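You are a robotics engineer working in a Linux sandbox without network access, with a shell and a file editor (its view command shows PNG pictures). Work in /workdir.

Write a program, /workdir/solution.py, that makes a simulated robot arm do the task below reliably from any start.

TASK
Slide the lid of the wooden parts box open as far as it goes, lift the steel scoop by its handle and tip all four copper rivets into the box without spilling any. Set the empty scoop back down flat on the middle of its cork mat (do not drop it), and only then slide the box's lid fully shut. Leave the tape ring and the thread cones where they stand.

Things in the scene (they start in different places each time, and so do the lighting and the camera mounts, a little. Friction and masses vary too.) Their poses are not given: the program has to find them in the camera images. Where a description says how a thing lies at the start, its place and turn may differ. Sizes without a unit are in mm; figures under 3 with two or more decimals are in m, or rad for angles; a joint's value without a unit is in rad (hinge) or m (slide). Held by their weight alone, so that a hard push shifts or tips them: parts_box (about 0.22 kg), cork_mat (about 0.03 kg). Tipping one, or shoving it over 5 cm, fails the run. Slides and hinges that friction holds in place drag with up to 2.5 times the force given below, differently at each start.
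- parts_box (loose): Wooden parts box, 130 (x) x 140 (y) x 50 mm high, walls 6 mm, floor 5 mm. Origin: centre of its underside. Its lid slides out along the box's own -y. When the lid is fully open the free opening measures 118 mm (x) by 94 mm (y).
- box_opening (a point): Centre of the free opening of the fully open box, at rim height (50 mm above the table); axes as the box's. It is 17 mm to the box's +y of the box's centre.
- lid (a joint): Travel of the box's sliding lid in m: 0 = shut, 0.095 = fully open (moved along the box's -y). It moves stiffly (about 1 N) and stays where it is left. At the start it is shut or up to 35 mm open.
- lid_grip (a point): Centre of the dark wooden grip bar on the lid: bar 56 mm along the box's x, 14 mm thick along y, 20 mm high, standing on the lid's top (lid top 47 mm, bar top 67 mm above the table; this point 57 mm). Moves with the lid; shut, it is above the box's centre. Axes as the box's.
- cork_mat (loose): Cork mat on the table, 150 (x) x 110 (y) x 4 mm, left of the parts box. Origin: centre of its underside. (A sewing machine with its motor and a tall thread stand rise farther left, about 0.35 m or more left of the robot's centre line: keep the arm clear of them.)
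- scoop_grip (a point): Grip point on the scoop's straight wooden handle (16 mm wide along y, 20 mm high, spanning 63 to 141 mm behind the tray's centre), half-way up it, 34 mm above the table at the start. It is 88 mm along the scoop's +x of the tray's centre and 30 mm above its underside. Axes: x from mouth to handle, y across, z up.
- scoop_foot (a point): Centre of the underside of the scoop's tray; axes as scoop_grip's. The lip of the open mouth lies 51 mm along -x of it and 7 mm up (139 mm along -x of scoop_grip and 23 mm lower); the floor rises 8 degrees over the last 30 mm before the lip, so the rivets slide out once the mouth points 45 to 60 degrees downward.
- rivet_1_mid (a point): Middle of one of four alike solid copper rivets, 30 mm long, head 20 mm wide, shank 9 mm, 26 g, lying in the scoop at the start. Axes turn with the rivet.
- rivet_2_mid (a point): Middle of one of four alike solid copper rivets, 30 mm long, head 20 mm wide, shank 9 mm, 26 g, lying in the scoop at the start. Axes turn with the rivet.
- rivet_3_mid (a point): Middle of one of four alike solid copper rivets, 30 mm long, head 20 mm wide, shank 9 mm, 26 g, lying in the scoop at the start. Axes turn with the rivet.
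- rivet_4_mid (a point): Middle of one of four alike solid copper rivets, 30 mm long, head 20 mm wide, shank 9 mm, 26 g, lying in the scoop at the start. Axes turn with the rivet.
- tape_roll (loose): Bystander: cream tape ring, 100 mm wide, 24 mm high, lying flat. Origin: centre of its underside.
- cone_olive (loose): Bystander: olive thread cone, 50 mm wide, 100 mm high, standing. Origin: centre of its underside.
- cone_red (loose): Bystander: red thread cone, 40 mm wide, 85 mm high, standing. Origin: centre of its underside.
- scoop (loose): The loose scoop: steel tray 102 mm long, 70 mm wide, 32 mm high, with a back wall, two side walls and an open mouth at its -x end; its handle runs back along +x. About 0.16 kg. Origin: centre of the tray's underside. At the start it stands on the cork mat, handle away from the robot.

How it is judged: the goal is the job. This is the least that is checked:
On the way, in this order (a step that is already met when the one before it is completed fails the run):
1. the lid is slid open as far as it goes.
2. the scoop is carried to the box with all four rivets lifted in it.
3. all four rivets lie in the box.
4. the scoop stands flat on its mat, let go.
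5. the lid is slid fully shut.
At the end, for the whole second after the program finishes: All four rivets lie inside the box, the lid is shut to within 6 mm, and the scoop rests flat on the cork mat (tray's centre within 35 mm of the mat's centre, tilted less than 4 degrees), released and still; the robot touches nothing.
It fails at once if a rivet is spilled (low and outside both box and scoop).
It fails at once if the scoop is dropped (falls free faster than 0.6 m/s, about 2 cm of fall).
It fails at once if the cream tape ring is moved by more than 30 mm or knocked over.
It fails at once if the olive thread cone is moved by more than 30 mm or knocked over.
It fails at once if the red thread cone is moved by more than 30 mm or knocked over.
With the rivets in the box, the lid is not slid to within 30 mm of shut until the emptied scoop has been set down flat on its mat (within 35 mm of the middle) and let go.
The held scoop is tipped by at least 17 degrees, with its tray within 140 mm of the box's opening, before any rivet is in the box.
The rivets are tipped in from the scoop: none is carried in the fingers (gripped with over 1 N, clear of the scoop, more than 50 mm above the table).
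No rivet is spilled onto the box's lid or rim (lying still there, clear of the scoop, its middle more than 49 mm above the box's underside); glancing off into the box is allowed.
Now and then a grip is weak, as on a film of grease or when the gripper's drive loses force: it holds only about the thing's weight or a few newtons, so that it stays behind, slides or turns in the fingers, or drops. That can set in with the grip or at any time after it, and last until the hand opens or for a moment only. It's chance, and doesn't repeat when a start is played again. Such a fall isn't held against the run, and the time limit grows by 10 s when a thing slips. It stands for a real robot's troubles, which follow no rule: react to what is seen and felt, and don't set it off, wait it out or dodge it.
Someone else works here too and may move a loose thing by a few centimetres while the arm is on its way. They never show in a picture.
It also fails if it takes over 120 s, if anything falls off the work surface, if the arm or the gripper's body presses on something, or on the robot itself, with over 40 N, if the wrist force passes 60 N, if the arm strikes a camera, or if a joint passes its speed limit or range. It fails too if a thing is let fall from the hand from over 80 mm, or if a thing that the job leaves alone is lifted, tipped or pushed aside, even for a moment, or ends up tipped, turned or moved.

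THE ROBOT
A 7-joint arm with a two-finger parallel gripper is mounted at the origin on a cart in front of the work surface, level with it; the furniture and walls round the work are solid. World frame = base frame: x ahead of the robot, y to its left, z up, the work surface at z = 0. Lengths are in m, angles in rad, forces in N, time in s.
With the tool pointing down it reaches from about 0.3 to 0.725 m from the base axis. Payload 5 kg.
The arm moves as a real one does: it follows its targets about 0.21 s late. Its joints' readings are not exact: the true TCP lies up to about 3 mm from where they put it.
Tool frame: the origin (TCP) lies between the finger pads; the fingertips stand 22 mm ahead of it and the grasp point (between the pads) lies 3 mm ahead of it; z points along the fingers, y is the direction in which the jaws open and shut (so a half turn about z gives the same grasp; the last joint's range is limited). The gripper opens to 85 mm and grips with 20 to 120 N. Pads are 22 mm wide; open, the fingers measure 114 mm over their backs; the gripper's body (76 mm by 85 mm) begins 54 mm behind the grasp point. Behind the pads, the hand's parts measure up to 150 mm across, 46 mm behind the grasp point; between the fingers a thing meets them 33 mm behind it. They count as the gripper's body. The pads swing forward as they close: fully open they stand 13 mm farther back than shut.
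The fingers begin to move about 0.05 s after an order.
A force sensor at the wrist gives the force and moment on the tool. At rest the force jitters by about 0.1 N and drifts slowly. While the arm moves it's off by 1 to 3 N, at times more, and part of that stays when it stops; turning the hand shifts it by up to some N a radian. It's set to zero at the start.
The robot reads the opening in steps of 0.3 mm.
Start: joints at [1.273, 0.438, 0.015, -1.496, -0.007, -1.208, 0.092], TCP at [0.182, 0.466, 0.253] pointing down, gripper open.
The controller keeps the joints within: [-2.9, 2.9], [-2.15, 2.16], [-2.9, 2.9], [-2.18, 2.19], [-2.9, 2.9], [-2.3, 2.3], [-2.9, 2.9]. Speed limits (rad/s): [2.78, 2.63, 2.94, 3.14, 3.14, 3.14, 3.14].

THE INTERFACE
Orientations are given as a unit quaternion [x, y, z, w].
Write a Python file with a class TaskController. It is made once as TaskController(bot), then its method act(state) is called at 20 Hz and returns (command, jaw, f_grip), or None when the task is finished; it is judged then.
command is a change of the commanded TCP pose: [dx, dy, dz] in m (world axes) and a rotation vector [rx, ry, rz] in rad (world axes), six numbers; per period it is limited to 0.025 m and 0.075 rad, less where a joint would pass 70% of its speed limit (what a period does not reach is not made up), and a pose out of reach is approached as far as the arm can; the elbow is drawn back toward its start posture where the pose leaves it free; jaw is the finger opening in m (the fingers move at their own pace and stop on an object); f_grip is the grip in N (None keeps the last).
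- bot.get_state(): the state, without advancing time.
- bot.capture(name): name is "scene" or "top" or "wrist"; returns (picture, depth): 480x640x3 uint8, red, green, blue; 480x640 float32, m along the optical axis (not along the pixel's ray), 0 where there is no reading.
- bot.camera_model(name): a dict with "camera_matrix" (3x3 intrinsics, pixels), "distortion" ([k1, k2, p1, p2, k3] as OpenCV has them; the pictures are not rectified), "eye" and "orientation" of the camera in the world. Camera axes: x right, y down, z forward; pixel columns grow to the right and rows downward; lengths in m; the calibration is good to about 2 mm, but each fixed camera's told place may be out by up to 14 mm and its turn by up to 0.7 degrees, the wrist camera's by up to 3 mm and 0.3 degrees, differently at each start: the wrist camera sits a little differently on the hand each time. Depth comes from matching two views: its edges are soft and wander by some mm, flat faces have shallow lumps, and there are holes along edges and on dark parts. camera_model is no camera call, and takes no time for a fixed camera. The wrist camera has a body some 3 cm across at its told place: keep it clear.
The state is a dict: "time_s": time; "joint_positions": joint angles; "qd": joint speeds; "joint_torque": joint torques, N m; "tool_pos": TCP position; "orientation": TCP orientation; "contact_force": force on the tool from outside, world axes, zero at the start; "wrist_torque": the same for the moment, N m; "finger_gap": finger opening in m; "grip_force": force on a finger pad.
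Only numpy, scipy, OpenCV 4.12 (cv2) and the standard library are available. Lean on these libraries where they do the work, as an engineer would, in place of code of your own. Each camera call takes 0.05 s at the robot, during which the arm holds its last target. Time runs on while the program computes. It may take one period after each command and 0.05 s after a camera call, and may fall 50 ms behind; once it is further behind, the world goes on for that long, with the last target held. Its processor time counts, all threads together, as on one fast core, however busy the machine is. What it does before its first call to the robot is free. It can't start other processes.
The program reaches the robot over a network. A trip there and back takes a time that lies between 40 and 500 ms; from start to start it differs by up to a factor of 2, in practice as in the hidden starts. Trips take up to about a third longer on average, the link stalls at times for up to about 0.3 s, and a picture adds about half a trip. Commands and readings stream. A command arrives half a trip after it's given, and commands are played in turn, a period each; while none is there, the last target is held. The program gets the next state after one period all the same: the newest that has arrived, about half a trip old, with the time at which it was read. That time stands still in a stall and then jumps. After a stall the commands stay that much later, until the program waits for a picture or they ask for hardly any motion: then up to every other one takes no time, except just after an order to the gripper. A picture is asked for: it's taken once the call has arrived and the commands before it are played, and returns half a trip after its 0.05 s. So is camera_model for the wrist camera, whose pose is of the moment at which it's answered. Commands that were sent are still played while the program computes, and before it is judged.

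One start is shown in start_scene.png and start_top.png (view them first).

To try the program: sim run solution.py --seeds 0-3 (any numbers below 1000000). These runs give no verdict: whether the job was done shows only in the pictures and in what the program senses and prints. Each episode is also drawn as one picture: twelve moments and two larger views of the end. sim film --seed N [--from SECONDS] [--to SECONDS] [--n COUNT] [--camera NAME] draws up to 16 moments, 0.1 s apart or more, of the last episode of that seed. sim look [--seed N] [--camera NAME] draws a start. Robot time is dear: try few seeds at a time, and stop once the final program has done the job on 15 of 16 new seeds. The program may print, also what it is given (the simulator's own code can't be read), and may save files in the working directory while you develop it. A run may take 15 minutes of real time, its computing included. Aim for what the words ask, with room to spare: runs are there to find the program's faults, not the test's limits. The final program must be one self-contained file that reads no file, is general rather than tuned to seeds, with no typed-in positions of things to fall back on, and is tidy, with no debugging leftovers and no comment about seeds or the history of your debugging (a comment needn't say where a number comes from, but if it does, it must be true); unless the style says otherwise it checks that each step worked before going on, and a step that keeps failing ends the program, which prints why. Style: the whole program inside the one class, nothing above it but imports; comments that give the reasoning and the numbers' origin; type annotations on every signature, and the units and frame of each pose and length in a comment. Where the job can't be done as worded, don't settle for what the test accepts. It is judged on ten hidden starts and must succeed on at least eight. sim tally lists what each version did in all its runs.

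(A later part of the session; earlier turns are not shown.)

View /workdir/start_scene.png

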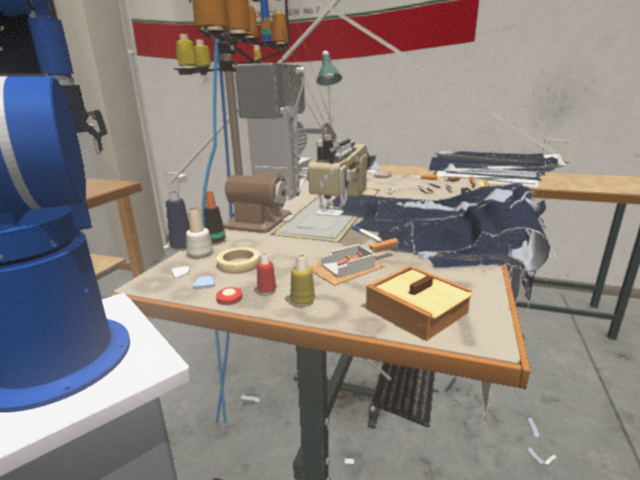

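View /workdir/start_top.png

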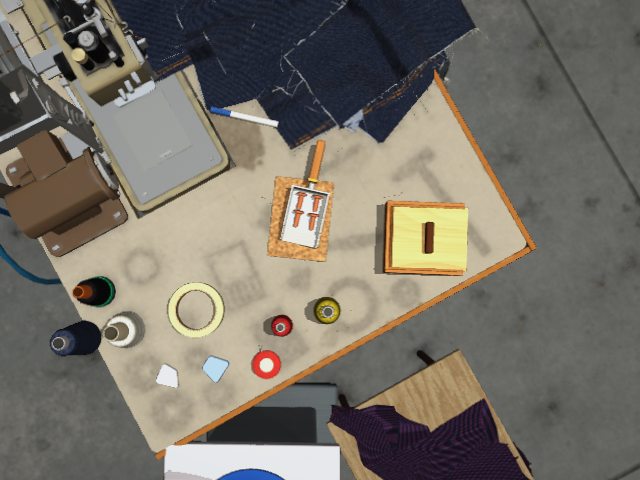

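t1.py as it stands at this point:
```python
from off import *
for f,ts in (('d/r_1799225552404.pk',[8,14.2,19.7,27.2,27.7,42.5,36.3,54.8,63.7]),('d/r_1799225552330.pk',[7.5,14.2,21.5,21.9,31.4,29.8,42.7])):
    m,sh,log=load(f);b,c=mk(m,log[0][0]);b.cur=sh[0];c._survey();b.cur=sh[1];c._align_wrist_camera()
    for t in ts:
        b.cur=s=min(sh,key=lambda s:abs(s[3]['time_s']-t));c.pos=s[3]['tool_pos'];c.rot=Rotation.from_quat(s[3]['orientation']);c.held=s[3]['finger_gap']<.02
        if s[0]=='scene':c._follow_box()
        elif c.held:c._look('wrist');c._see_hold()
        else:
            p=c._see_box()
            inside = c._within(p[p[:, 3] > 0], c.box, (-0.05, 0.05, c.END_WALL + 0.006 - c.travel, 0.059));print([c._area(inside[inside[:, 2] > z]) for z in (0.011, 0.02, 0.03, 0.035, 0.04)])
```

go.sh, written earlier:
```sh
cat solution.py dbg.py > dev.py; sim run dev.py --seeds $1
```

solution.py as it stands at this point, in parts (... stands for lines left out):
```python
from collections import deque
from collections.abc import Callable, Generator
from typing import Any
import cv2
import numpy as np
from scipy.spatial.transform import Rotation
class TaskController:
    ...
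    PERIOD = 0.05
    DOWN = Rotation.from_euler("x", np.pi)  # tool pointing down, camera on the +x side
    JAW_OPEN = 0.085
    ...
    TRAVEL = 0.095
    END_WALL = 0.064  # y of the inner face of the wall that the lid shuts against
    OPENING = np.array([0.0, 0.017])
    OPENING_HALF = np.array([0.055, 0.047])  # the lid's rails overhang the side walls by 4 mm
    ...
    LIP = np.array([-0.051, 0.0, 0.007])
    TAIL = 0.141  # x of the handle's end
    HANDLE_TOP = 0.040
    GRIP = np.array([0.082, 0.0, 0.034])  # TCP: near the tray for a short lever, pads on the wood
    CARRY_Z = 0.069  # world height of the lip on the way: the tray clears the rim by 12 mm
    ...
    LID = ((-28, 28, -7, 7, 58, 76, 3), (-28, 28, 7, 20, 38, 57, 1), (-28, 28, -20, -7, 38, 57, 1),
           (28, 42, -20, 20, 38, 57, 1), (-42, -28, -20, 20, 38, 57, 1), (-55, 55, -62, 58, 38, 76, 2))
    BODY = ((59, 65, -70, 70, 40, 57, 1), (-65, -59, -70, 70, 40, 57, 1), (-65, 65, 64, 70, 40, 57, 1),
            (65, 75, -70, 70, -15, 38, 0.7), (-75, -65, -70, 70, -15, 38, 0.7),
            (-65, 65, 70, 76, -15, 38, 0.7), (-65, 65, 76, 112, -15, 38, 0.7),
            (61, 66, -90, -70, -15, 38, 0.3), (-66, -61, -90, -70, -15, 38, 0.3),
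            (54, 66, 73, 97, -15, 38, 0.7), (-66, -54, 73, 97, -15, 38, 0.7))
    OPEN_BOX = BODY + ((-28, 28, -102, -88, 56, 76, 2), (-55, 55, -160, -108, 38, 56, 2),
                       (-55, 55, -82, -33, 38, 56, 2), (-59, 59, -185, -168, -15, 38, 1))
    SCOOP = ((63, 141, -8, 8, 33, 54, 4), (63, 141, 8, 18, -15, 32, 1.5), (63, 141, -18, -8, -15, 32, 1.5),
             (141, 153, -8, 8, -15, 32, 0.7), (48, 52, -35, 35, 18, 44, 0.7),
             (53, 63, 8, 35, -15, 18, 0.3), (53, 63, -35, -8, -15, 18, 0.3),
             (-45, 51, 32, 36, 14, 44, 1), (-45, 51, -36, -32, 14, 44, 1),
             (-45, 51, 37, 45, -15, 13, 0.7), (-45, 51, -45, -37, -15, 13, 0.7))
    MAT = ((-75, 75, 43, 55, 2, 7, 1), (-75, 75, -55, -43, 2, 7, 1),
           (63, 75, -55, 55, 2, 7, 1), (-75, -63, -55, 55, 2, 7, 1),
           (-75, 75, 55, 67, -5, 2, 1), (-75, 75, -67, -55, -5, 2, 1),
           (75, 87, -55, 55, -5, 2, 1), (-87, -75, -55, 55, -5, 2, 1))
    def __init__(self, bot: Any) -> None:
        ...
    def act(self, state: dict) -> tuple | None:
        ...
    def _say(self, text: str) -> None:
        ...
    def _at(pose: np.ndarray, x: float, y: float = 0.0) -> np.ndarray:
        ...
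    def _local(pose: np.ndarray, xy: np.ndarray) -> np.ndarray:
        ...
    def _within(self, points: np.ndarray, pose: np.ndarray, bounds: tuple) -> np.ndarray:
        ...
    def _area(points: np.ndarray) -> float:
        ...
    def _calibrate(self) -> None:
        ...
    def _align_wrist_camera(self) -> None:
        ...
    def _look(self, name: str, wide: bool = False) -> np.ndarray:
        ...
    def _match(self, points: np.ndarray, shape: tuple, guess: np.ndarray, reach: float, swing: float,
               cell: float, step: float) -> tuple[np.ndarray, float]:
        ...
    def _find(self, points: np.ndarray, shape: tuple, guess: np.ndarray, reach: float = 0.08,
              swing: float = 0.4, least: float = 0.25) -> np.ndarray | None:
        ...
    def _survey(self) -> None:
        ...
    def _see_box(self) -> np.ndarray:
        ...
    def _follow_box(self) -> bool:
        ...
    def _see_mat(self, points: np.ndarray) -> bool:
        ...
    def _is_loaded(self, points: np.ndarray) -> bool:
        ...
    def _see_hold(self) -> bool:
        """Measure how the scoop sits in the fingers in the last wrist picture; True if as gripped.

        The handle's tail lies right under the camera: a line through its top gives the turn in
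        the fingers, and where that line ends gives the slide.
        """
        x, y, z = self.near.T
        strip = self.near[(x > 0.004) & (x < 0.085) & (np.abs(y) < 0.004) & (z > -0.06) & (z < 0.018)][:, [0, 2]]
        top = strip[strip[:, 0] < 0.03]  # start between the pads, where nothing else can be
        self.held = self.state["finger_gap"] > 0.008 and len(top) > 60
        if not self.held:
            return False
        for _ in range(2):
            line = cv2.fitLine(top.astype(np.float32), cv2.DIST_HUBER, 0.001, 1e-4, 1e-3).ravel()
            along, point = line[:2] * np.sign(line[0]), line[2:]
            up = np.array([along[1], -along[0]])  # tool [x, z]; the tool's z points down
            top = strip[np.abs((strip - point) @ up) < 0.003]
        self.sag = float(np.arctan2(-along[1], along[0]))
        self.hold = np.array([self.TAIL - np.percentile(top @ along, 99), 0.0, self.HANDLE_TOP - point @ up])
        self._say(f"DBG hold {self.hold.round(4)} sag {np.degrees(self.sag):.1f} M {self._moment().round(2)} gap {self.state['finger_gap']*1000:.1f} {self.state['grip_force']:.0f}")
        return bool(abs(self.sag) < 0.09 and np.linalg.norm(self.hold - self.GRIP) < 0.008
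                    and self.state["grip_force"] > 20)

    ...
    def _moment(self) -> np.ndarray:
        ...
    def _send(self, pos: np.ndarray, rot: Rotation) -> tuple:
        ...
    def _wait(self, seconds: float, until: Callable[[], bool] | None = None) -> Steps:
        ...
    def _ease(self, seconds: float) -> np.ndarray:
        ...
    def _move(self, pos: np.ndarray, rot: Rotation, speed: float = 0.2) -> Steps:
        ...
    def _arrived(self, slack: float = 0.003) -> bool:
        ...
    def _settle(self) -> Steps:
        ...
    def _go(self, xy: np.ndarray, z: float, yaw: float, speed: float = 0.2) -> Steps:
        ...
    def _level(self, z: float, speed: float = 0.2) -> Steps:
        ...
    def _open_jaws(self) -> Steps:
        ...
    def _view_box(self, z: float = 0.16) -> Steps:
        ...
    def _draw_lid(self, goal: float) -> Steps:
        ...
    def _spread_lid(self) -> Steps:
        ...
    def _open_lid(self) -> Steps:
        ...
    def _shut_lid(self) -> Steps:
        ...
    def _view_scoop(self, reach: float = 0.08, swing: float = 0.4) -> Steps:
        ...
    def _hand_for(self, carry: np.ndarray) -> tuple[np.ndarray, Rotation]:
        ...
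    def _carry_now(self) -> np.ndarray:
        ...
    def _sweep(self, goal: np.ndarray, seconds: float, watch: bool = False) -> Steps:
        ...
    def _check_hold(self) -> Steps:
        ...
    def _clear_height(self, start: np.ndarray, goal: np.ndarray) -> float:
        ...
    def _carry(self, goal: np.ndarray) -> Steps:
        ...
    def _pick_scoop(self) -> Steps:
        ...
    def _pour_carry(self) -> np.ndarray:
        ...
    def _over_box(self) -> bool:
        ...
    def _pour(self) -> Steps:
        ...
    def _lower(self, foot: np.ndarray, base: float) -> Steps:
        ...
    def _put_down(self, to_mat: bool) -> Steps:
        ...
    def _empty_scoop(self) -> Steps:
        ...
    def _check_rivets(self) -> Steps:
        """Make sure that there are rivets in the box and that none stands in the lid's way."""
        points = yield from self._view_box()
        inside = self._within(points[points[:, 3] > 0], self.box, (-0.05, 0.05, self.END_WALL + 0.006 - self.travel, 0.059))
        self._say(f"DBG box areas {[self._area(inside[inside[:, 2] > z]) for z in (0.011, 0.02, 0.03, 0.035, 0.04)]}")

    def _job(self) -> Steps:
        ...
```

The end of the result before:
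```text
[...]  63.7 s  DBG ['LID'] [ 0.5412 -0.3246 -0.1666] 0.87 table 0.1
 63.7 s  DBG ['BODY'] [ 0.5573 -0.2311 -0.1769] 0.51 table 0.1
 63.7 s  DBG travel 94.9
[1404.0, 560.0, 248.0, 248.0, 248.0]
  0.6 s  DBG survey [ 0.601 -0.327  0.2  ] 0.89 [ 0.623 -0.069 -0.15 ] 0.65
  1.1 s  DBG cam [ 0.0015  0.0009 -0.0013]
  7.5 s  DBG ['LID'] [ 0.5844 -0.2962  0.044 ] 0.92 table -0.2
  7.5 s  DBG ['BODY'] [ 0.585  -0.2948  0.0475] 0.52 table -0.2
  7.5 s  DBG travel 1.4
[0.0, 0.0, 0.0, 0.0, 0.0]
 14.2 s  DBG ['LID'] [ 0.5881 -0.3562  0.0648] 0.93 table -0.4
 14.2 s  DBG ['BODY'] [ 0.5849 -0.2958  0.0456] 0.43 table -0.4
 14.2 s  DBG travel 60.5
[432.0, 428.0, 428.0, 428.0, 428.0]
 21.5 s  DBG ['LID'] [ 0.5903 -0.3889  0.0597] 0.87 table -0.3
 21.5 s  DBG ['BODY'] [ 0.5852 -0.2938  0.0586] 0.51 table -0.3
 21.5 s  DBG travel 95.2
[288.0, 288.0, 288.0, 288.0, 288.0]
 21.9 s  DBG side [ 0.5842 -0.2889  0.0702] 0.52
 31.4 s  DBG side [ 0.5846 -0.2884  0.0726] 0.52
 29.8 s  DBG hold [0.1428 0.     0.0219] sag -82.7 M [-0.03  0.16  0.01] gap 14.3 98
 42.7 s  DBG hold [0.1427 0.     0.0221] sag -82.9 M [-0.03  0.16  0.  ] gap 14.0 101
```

```bash
cd /workdir; python3 - <<'E'
s=open('solution.py').read()
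s=s.replace("""        strip = self.near[(x > 0.004) & (x < 0.085) & (np.abs(y) < 0.004) & (z > -0.06) & (z < 0.018)][:, [0, 2]]
""","""        palm = (x < 0.045) & (z < -0.04)
        strip = self.near[(x > 0.004) & (x < 0.085) & (np.abs(y) < 0.004) & (z < 0.018) & ~palm][:, [0, 2]]
""")
open('solution.py','w').write(s)
s=open('t1.py').read()
s+="            q=inside[inside[:,2]>.04]; print(np.percentile(q,[0,10,50,90,100],axis=0).round(4).T.tolist() if len(q) else 0)\n"
open('t1.py','w').write(s)
E
python3 t1.py | grep -v "LID\|BODY"
```

```text
  0.7 s  DBG survey [ 0.549 -0.229 -0.1  ] 0.86 [0.517 0.034 0.075] 0.64
  1.3 s  DBG cam [-0.0008  0.001   0.0004]
  8.0 s  DBG travel 26.9
[132.0, 120.0, 120.0, 120.0, 120.0]
[[-0.0439, -0.0369, -0.0325, -0.0302, -0.0288], [0.0431, 0.0436, 0.0474, 0.0561, 0.059], [0.1561, 0.1706, 0.1953, 0.1993, 0.2002]]
 14.2 s  DBG travel 57.7
[444.0, 444.0, 444.0, 444.0, 444.0]
[[-0.0298, -0.0211, -0.0042, -0.002, 0.0004], [0.0123, 0.0161, 0.0212, 0.0276, 0.0395], [0.1115, 0.1529, 0.1607, 0.1768, 0.1831]]
 19.7 s  DBG travel 56.4
[476.0, 476.0, 476.0, 476.0, 476.0]
[[-0.0344, -0.0196, -0.0032, -0.0011, 0.0009], [0.0136, 0.0174, 0.0215, 0.0278, 0.0414], [0.1178, 0.1538, 0.1621, 0.1777, 0.1833]]
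 27.2 s  DBG travel 95.0
[276.0, 276.0, 276.0, 276.0, 276.0]
[[-0.046, -0.0395, -0.0283, -0.0245, -0.0222], [0.0297, 0.0318, 0.0337, 0.0447, 0.0589], [0.1533, 0.1628, 0.1821, 0.1986, 0.2003]]
 27.7 s  DBG side [ 0.5537 -0.2237 -0.1727] 0.45
 42.5 s  DBG side [ 0.5524 -0.2257 -0.1597] 0.50
 36.3 s  DBG hold [0.0825 0.     0.0339] sag -0.2 M [0.   0.16 0.02] gap 14.3 98
 54.8 s  DBG hold [0.0825 0.     0.034 ] sag 0.8 M [0.01 0.09 0.02] gap 14.3 104
 63.7 s  DBG travel 94.9
[1404.0, 560.0, 248.0, 248.0, 248.0]
[[-0.0465, -0.0374, -0.0273, -0.0234, -0.0208], [0.0313, 0.0331, 0.0344, 0.0447, 0.059], [0.1526, 0.1633, 0.1822, 0.1985, 0.2004]]
  0.6 s  DBG survey [ 0.601 -0.327  0.2  ] 0.89 [ 0.623 -0.069 -0.15 ] 0.65
  1.1 s  DBG cam [ 0.0015  0.0009 -0.0013]
  7.5 s  DBG travel 1.4
[0.0, 0.0, 0.0, 0.0, 0.0]
0
 14.2 s  DBG travel 60.5
[432.0, 428.0, 428.0, 428.0, 428.0]
[[-0.0251, -0.0197, -0.0027, -0.0005, 0.0017], [0.0095, 0.0133, 0.0171, 0.0237, 0.0381], [0.0988, 0.1531, 0.1607, 0.1759, 0.1826]]
 21.5 s  DBG travel 95.2
[288.0, 288.0, 288.0, 288.0, 288.0]
[[-0.0496, -0.0372, -0.0268, -0.0232, -0.0206], [0.0302, 0.0324, 0.0341, 0.0444, 0.0589], [0.1472, 0.1622, 0.1817, 0.1985, 0.2004]]
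 21.9 s  DBG side [ 0.5842 -0.2889  0.0702] 0.52
 31.4 s  DBG side [ 0.5846 -0.2884  0.0726] 0.52
 29.8 s  DBG hold [0.0825 0.     0.0347] sag -0.4 M [-0.03  0.16  0.01] gap 14.3 98
 42.7 s  DBG hold [0.0826 0.     0.0362] sag 3.9 M [-0.03  0.16  0.  ] gap 14.0 101
```

```bash
cd /workdir; sed -i 's/inside = self._within(points\[points\[:, 3\] > 0\], self.box, /inside = self._within(points[(points[:, 3] > 0) \& (points[:, 2] < 0.07)], self.box, /' solution.py; sh go.sh 3,10,32,11 > out.txt; grep -v "'LID'\|'BODY'" out.txt
```

```text
seed 3: ran (70.82 s, 1.43 s of it while the program computed)
  peaks (forces smoothed over 0.04 s; joint_speed as a share of its limit): {'wrist_N': 26.92, 'joint_speed': 0.28}; upsets: ['parts_box was moved 25 mm at 4.5 s']
  printed:
      0.6 s  DBG survey [ 0.601 -0.327  0.2  ] 0.89 [ 0.623 -0.069 -0.15 ] 0.65
      1.1 s  DBG cam [ 0.0015  0.0008 -0.0012]
    d/r_1799226006381.pk
      6.1 s  DBG travel 1.2
     13.6 s  DBG travel 57.1
     18.5 s  DBG spread True 0.06916
     21.1 s  DBG travel 95.5
     21.1 s  lid open, 95 mm
     21.5 s  DBG side [ 0.5859 -0.2957  0.0499] 0.50
     24.0 s  DBG ['SCOOP'] [ 0.6197 -0.0607 -0.118 ] 0.78 table 0.1
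     24.0 s  DBG ['MAT'] [ 0.6162 -0.0541 -0.1276] 0.77 table 0.1
     26.1 s  DBG ['SCOOP'] [ 0.621  -0.0605 -0.122 ] 0.76 table 0.1
     29.7 s  DBG ['MAT'] [ 0.6191 -0.0537 -0.1279] 0.23 table 0.1
     29.7 s  DBG hold [0.0826 0.     0.0342] sag -0.4 M [-0.02  0.17  0.02] gap 14.6 78
     29.7 s  DBG carry [ 0.57  -0.054  0.033 -0.122 -0.006] [ 0.595 -0.265  0.069  1.086  0.   ] 0.069
     34.0 s  DBG ['MAT'] [ 0.6183 -0.0548 -0.1318] 0.57 table 0.1
     34.0 s  DBG hold [0.0826 0.     0.0342] sag -0.4 M [ 0.    0.14 -0.01] gap 14.6 78
     34.3 s  DBG side [ 0.5849 -0.2937  0.0441] 0.51
     38.5 s  DBG ['MAT'] [ 0.6144 -0.0495 -0.1123] 0.16 table 0.1
     38.5 s  DBG hold [0.0827 0.     0.0341] sag 0.3 M [ 0.   -0.87  0.01] gap 14.6 82
     41.6 s  DBG ['MAT'] [ 0.6159 -0.0534 -0.1272] 0.54 table 0.1
     41.6 s  DBG hold [0.0827 0.     0.0342] sag 0.4 M [-0.01  0.09  0.01] gap 14.6 82
     41.6 s  DBG carry [ 0.595 -0.265  0.069  1.086  0.007] [ 0.565 -0.047  0.026 -0.127  0.007] 0.069
     48.3 s  DBG touch -0.0001 0.0019 [-0.00954254 -0.08197457  0.00781598]
     51.5 s  DBG ['SCOOP'] [ 0.616  -0.054  -0.1242] 0.80 table 1.3
     51.5 s  DBG ['MAT'] [ 0.6165 -0.0543 -0.1242] 0.80 table 1.3
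     51.5 s  DBG load 0.0 base 3.8
     51.5 s  scoop empty, 1 mm from the middle of its mat
     53.9 s  DBG travel 95.4
     53.9 s  DBG box areas [640.0, 188.0, 40.0, 36.0, 0.0]
     63.5 s  DBG travel 8.7
     69.3 s  DBG travel 1.3
     69.3 s  lid shut, 1 mm
seed 10: ran (64.37 s, 1.32 s of it while the program computed)
  peaks (forces smoothed over 0.04 s; joint_speed as a share of its limit): {'wrist_N': 22.79, 'joint_speed': 0.29}
  printed:
      0.5 s  DBG survey [ 0.549 -0.24  -0.2  ] 0.89 [0.508 0.027 0.15 ] 0.64
      1.1 s  DBG cam [-0.0005 -0.0011  0.0013]
    d/r_1799226005752.pk
      5.8 s  DBG travel 12.4
     12.8 s  DBG travel 62.2
     17.7 s  DBG spread True 0.06967999999999999
     20.3 s  DBG travel 94.9
     20.3 s  lid open, 95 mm
     20.7 s  DBG side [ 0.555  -0.2301 -0.2066] 0.54
     23.0 s  DBG ['SCOOP'] [0.5073 0.0174 0.138 ] 0.80 table -0.5
     23.0 s  DBG ['MAT'] [0.5105 0.0108 0.1833] 0.76 table -0.5
     25.1 s  DBG ['SCOOP'] [0.5071 0.0189 0.144 ] 0.75 table -0.5
     28.8 s  DBG ['MAT'] [0.5111 0.0114 0.1775] 0.28 table -0.5
     28.8 s  DBG hold [0.0815 0.     0.0335] sag -0.3 M [-0.05  0.12 -0.01] gap 14.8 78
     28.8 s  DBG carry [ 0.457  0.012  0.034  0.144 -0.006] [ 0.559 -0.197  0.069  1.299  0.   ] 0.104
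     33.9 s  DBG ['MAT'] [0.5113 0.012  0.1833] 0.86 table -0.5
     33.9 s  DBG hold [0.0814 0.     0.0335] sag -0.3 M [-0.01  0.18  0.  ] gap 14.8 78
     34.4 s  DBG side [ 0.5551 -0.2302 -0.2216] 0.52
     38.4 s  DBG ['MAT'] [0.5071 0.0143 0.1865] 0.26 table -0.5
     38.4 s  DBG hold [0.0816 0.     0.0335] sag 1.1 M [ 0.04 -0.9  -0.  ] gap 14.6 84
     41.6 s  DBG ['MAT'] [0.5089 0.0121 0.1816] 0.87 table -0.5
     41.6 s  DBG hold [0.0815 0.     0.0336] sag 1.3 M [0.01 0.11 0.03] gap 14.6 83
     41.6 s  DBG carry [ 0.559 -0.197  0.069  1.299  0.023] [0.459 0.003 0.026 0.182 0.023] 0.104
     48.9 s  DBG touch 0.0008 0.0038 [ 0.00992537 -0.08855588  0.02536436]
     52.0 s  DBG ['SCOOP'] [0.5089 0.0121 0.1816] 0.80 table 0.4
     52.0 s  DBG ['MAT'] [0.5099 0.0117 0.1868] 0.80 table 0.4
     52.0 s  DBG load 0.0 base 4.0
     52.0 s  scoop empty, 1 mm from the middle of its mat
     54.4 s  DBG travel 95.1
     54.4 s  DBG box areas [716.0, 148.0, 0.0, 0.0, 0.0]
     62.9 s  DBG travel 0.2
     62.9 s  lid shut, 0 mm
seed 32: ran (71.88 s, 1.51 s of it while the program computed)
  peaks (forces smoothed over 0.04 s; joint_speed as a share of its limit): {'wrist_N': 26.01, 'joint_speed': 0.29}
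  printed:
      0.5 s  DBG survey [ 0.491 -0.126  0.2  ] 0.91 [0.471 0.176 0.15 ] 0.77
      1.1 s  DBG cam [ 0.0016  0.0003 -0.0004]
    d/r_1799226005717.pk
      5.2 s  DBG travel 6.9
     13.4 s  DBG travel 60.9
     18.3 s  DBG spread True 0.06967999999999999
     21.0 s  DBG travel 95.4
     21.0 s  lid open, 95 mm
     21.5 s  DBG side [ 0.4835 -0.1489  0.2533] 0.51
     24.2 s  DBG ['SCOOP'] [0.4677 0.147  0.166 ] 0.75 table 0.4
     24.2 s  DBG ['MAT'] [0.4684 0.1492 0.22  ] 0.78 table 0.4
     26.4 s  DBG ['SCOOP'] [0.4691 0.1478 0.166 ] 0.74 table 0.4
     30.1 s  DBG ['MAT'] [0.4701 0.15   0.2191] 0.27 table 0.4
     30.1 s  DBG hold [0.0829 0.     0.0351] sag 3.0 M [-0.02  0.16 -0.04] gap 14.6 81
     30.1 s  DBG carry [0.419 0.139 0.025 0.166 0.053] [ 0.485 -0.112  0.069  1.513  0.   ] 0.069
     34.7 s  DBG ['MAT'] [0.4688 0.1492 0.22  ] 0.56 table 0.4
     34.7 s  DBG hold [0.0828 0.     0.0352] sag 3.1 M [-0.01  0.22  0.  ] gap 14.6 81
     35.1 s  DBG side [ 0.4836 -0.1494  0.2533] 0.51
     39.3 s  DBG ['MAT'] [0.4642 0.1508 0.2277] 0.29 table 0.4
     39.3 s  DBG hold [0.083  0.     0.0351] sag 3.8 M [ 0.   -0.81  0.04] gap 14.6 82
     43.0 s  DBG ['MAT'] [0.4689 0.1497 0.22  ] 0.59 table 0.4
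     43.0 s  DBG hold [0.0829 0.     0.0352] sag 4.0 M [0.01 0.09 0.  ] gap 14.6 82
     43.0 s  DBG carry [ 0.485 -0.112  0.068  1.513  0.07 ] [0.419 0.139 0.026 0.22  0.07 ] 0.102
     49.6 s  DBG touch 0.0038 0.0089 [-0.01866041 -0.09716619  0.00757515]
     52.9 s  DBG ['SCOOP'] [0.4724 0.1505 0.214 ] 0.78 table 1.5
     52.9 s  DBG ['MAT'] [0.4688 0.1487 0.216 ] 0.82 table 1.5
     52.9 s  DBG load 0.0 base 4.0
     52.9 s  scoop empty, 4 mm from the middle of its mat
     55.6 s  DBG travel 95.0
     55.6 s  DBG box areas [616.0, 156.0, 0.0, 0.0, 0.0]
     64.6 s  DBG travel 7.0
     70.4 s  DBG travel 1.1
     70.4 s  lid shut, 1 mm
seed 11: ran (84.86 s, 1.7 s of it while the program computed)
  peaks (forces smoothed over 0.04 s; joint_speed as a share of its limit): {'wrist_N': 25.48, 'joint_speed': 0.29}
  printed:
      0.6 s  DBG survey [ 0.537 -0.335 -0.3  ] 0.89 [ 0.571 -0.03  -0.15 ] 0.66
      1.2 s  DBG cam [-0.001   0.0014  0.0011]
    d/r_1799226005558.pk
      6.4 s  DBG travel 31.1
     13.2 s  DBG travel 55.6
     18.3 s  DBG spread True 0.06967999999999999
     21.1 s  DBG travel 94.8
     21.1 s  lid open, 95 mm
     21.6 s  DBG side [ 0.552  -0.3153 -0.2763] 0.55
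     24.4 s  DBG ['SCOOP'] [ 0.5837 -0.0339 -0.132 ] 0.79 table 0.4
     24.4 s  DBG ['MAT'] [ 0.5753 -0.0344 -0.1368] 0.81 table 0.4
     26.6 s  DBG ['SCOOP'] [ 0.5863 -0.0332 -0.132 ] 0.76 table 0.4
     30.4 s  DBG ['MAT'] [ 0.5781 -0.0338 -0.1377] 0.20 table 0.4
     30.4 s  DBG hold [0.0839 0.     0.0356] sag -0.4 M [-0.02  0.14 -0.03] gap 14.6 78
     30.4 s  DBG carry [ 0.534 -0.026  0.032 -0.132 -0.007] [ 0.572 -0.28   0.069  1.083  0.   ] 0.069
     34.7 s  DBG ['MAT'] [ 0.578  -0.0334 -0.1382] 0.45 table 0.4
     34.7 s  DBG hold [0.0839 0.     0.0356] sag -0.3 M [-0.01  0.13 -0.  ] gap 14.6 78
     35.2 s  DBG side [ 0.5516 -0.3163 -0.2796] 0.58
     39.4 s  DBG ['MAT'] [ 0.5749 -0.0308 -0.137 ] 0.32 table 0.4
     39.4 s  DBG hold [0.0842 0.     0.0356] sag 0.3 M [ 0.01 -0.8  -0.01] gap 14.6 81
     42.7 s  DBG ['MAT'] [ 0.5764 -0.0326 -0.1349] 0.44 table 0.4
     42.7 s  DBG hold [0.0839 0.     0.0356] sag 0.3 M [ 0.    0.09 -0.  ] gap 14.6 81
     42.7 s  DBG carry [ 0.572 -0.28   0.069  1.083  0.005] [ 0.526 -0.026  0.026 -0.135  0.005] 0.069
     49.9 s  DBG touch -0.0012 0.0016 [-0.00594421 -0.06009133 -0.00970015]
     53.2 s  DBG ['SCOOP'] [ 0.5767 -0.0341 -0.1289] 0.80 table 1.4
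     53.2 s  DBG ['MAT'] [ 0.5768 -0.0346 -0.1389] 0.81 table 1.4
     53.2 s  DBG load 0.0 base 3.8
     53.2 s  scoop empty, 1 mm from the middle of its mat
     56.1 s  DBG travel 94.9
     56.1 s  DBG box areas [868.0, 232.0, 0.0, 0.0, 0.0]
     65.1 s  DBG travel 10.1
     71.1 s  DBG travel 9.5
     77.2 s  DBG travel 9.4
     83.3 s  DBG travel 8.3
     83.3 s  giving up: the lid stays 8 mm open
seed 3 drawn, picture: /workdir/pics/film_14_3.png
seed 10 drawn, picture: /workdir/pics/film_14_10.png
seed 11 drawn, picture: /workdir/pics/film_14_11.png
seed 32 drawn, picture: /workdir/pics/film_14_32.png
4 run
```

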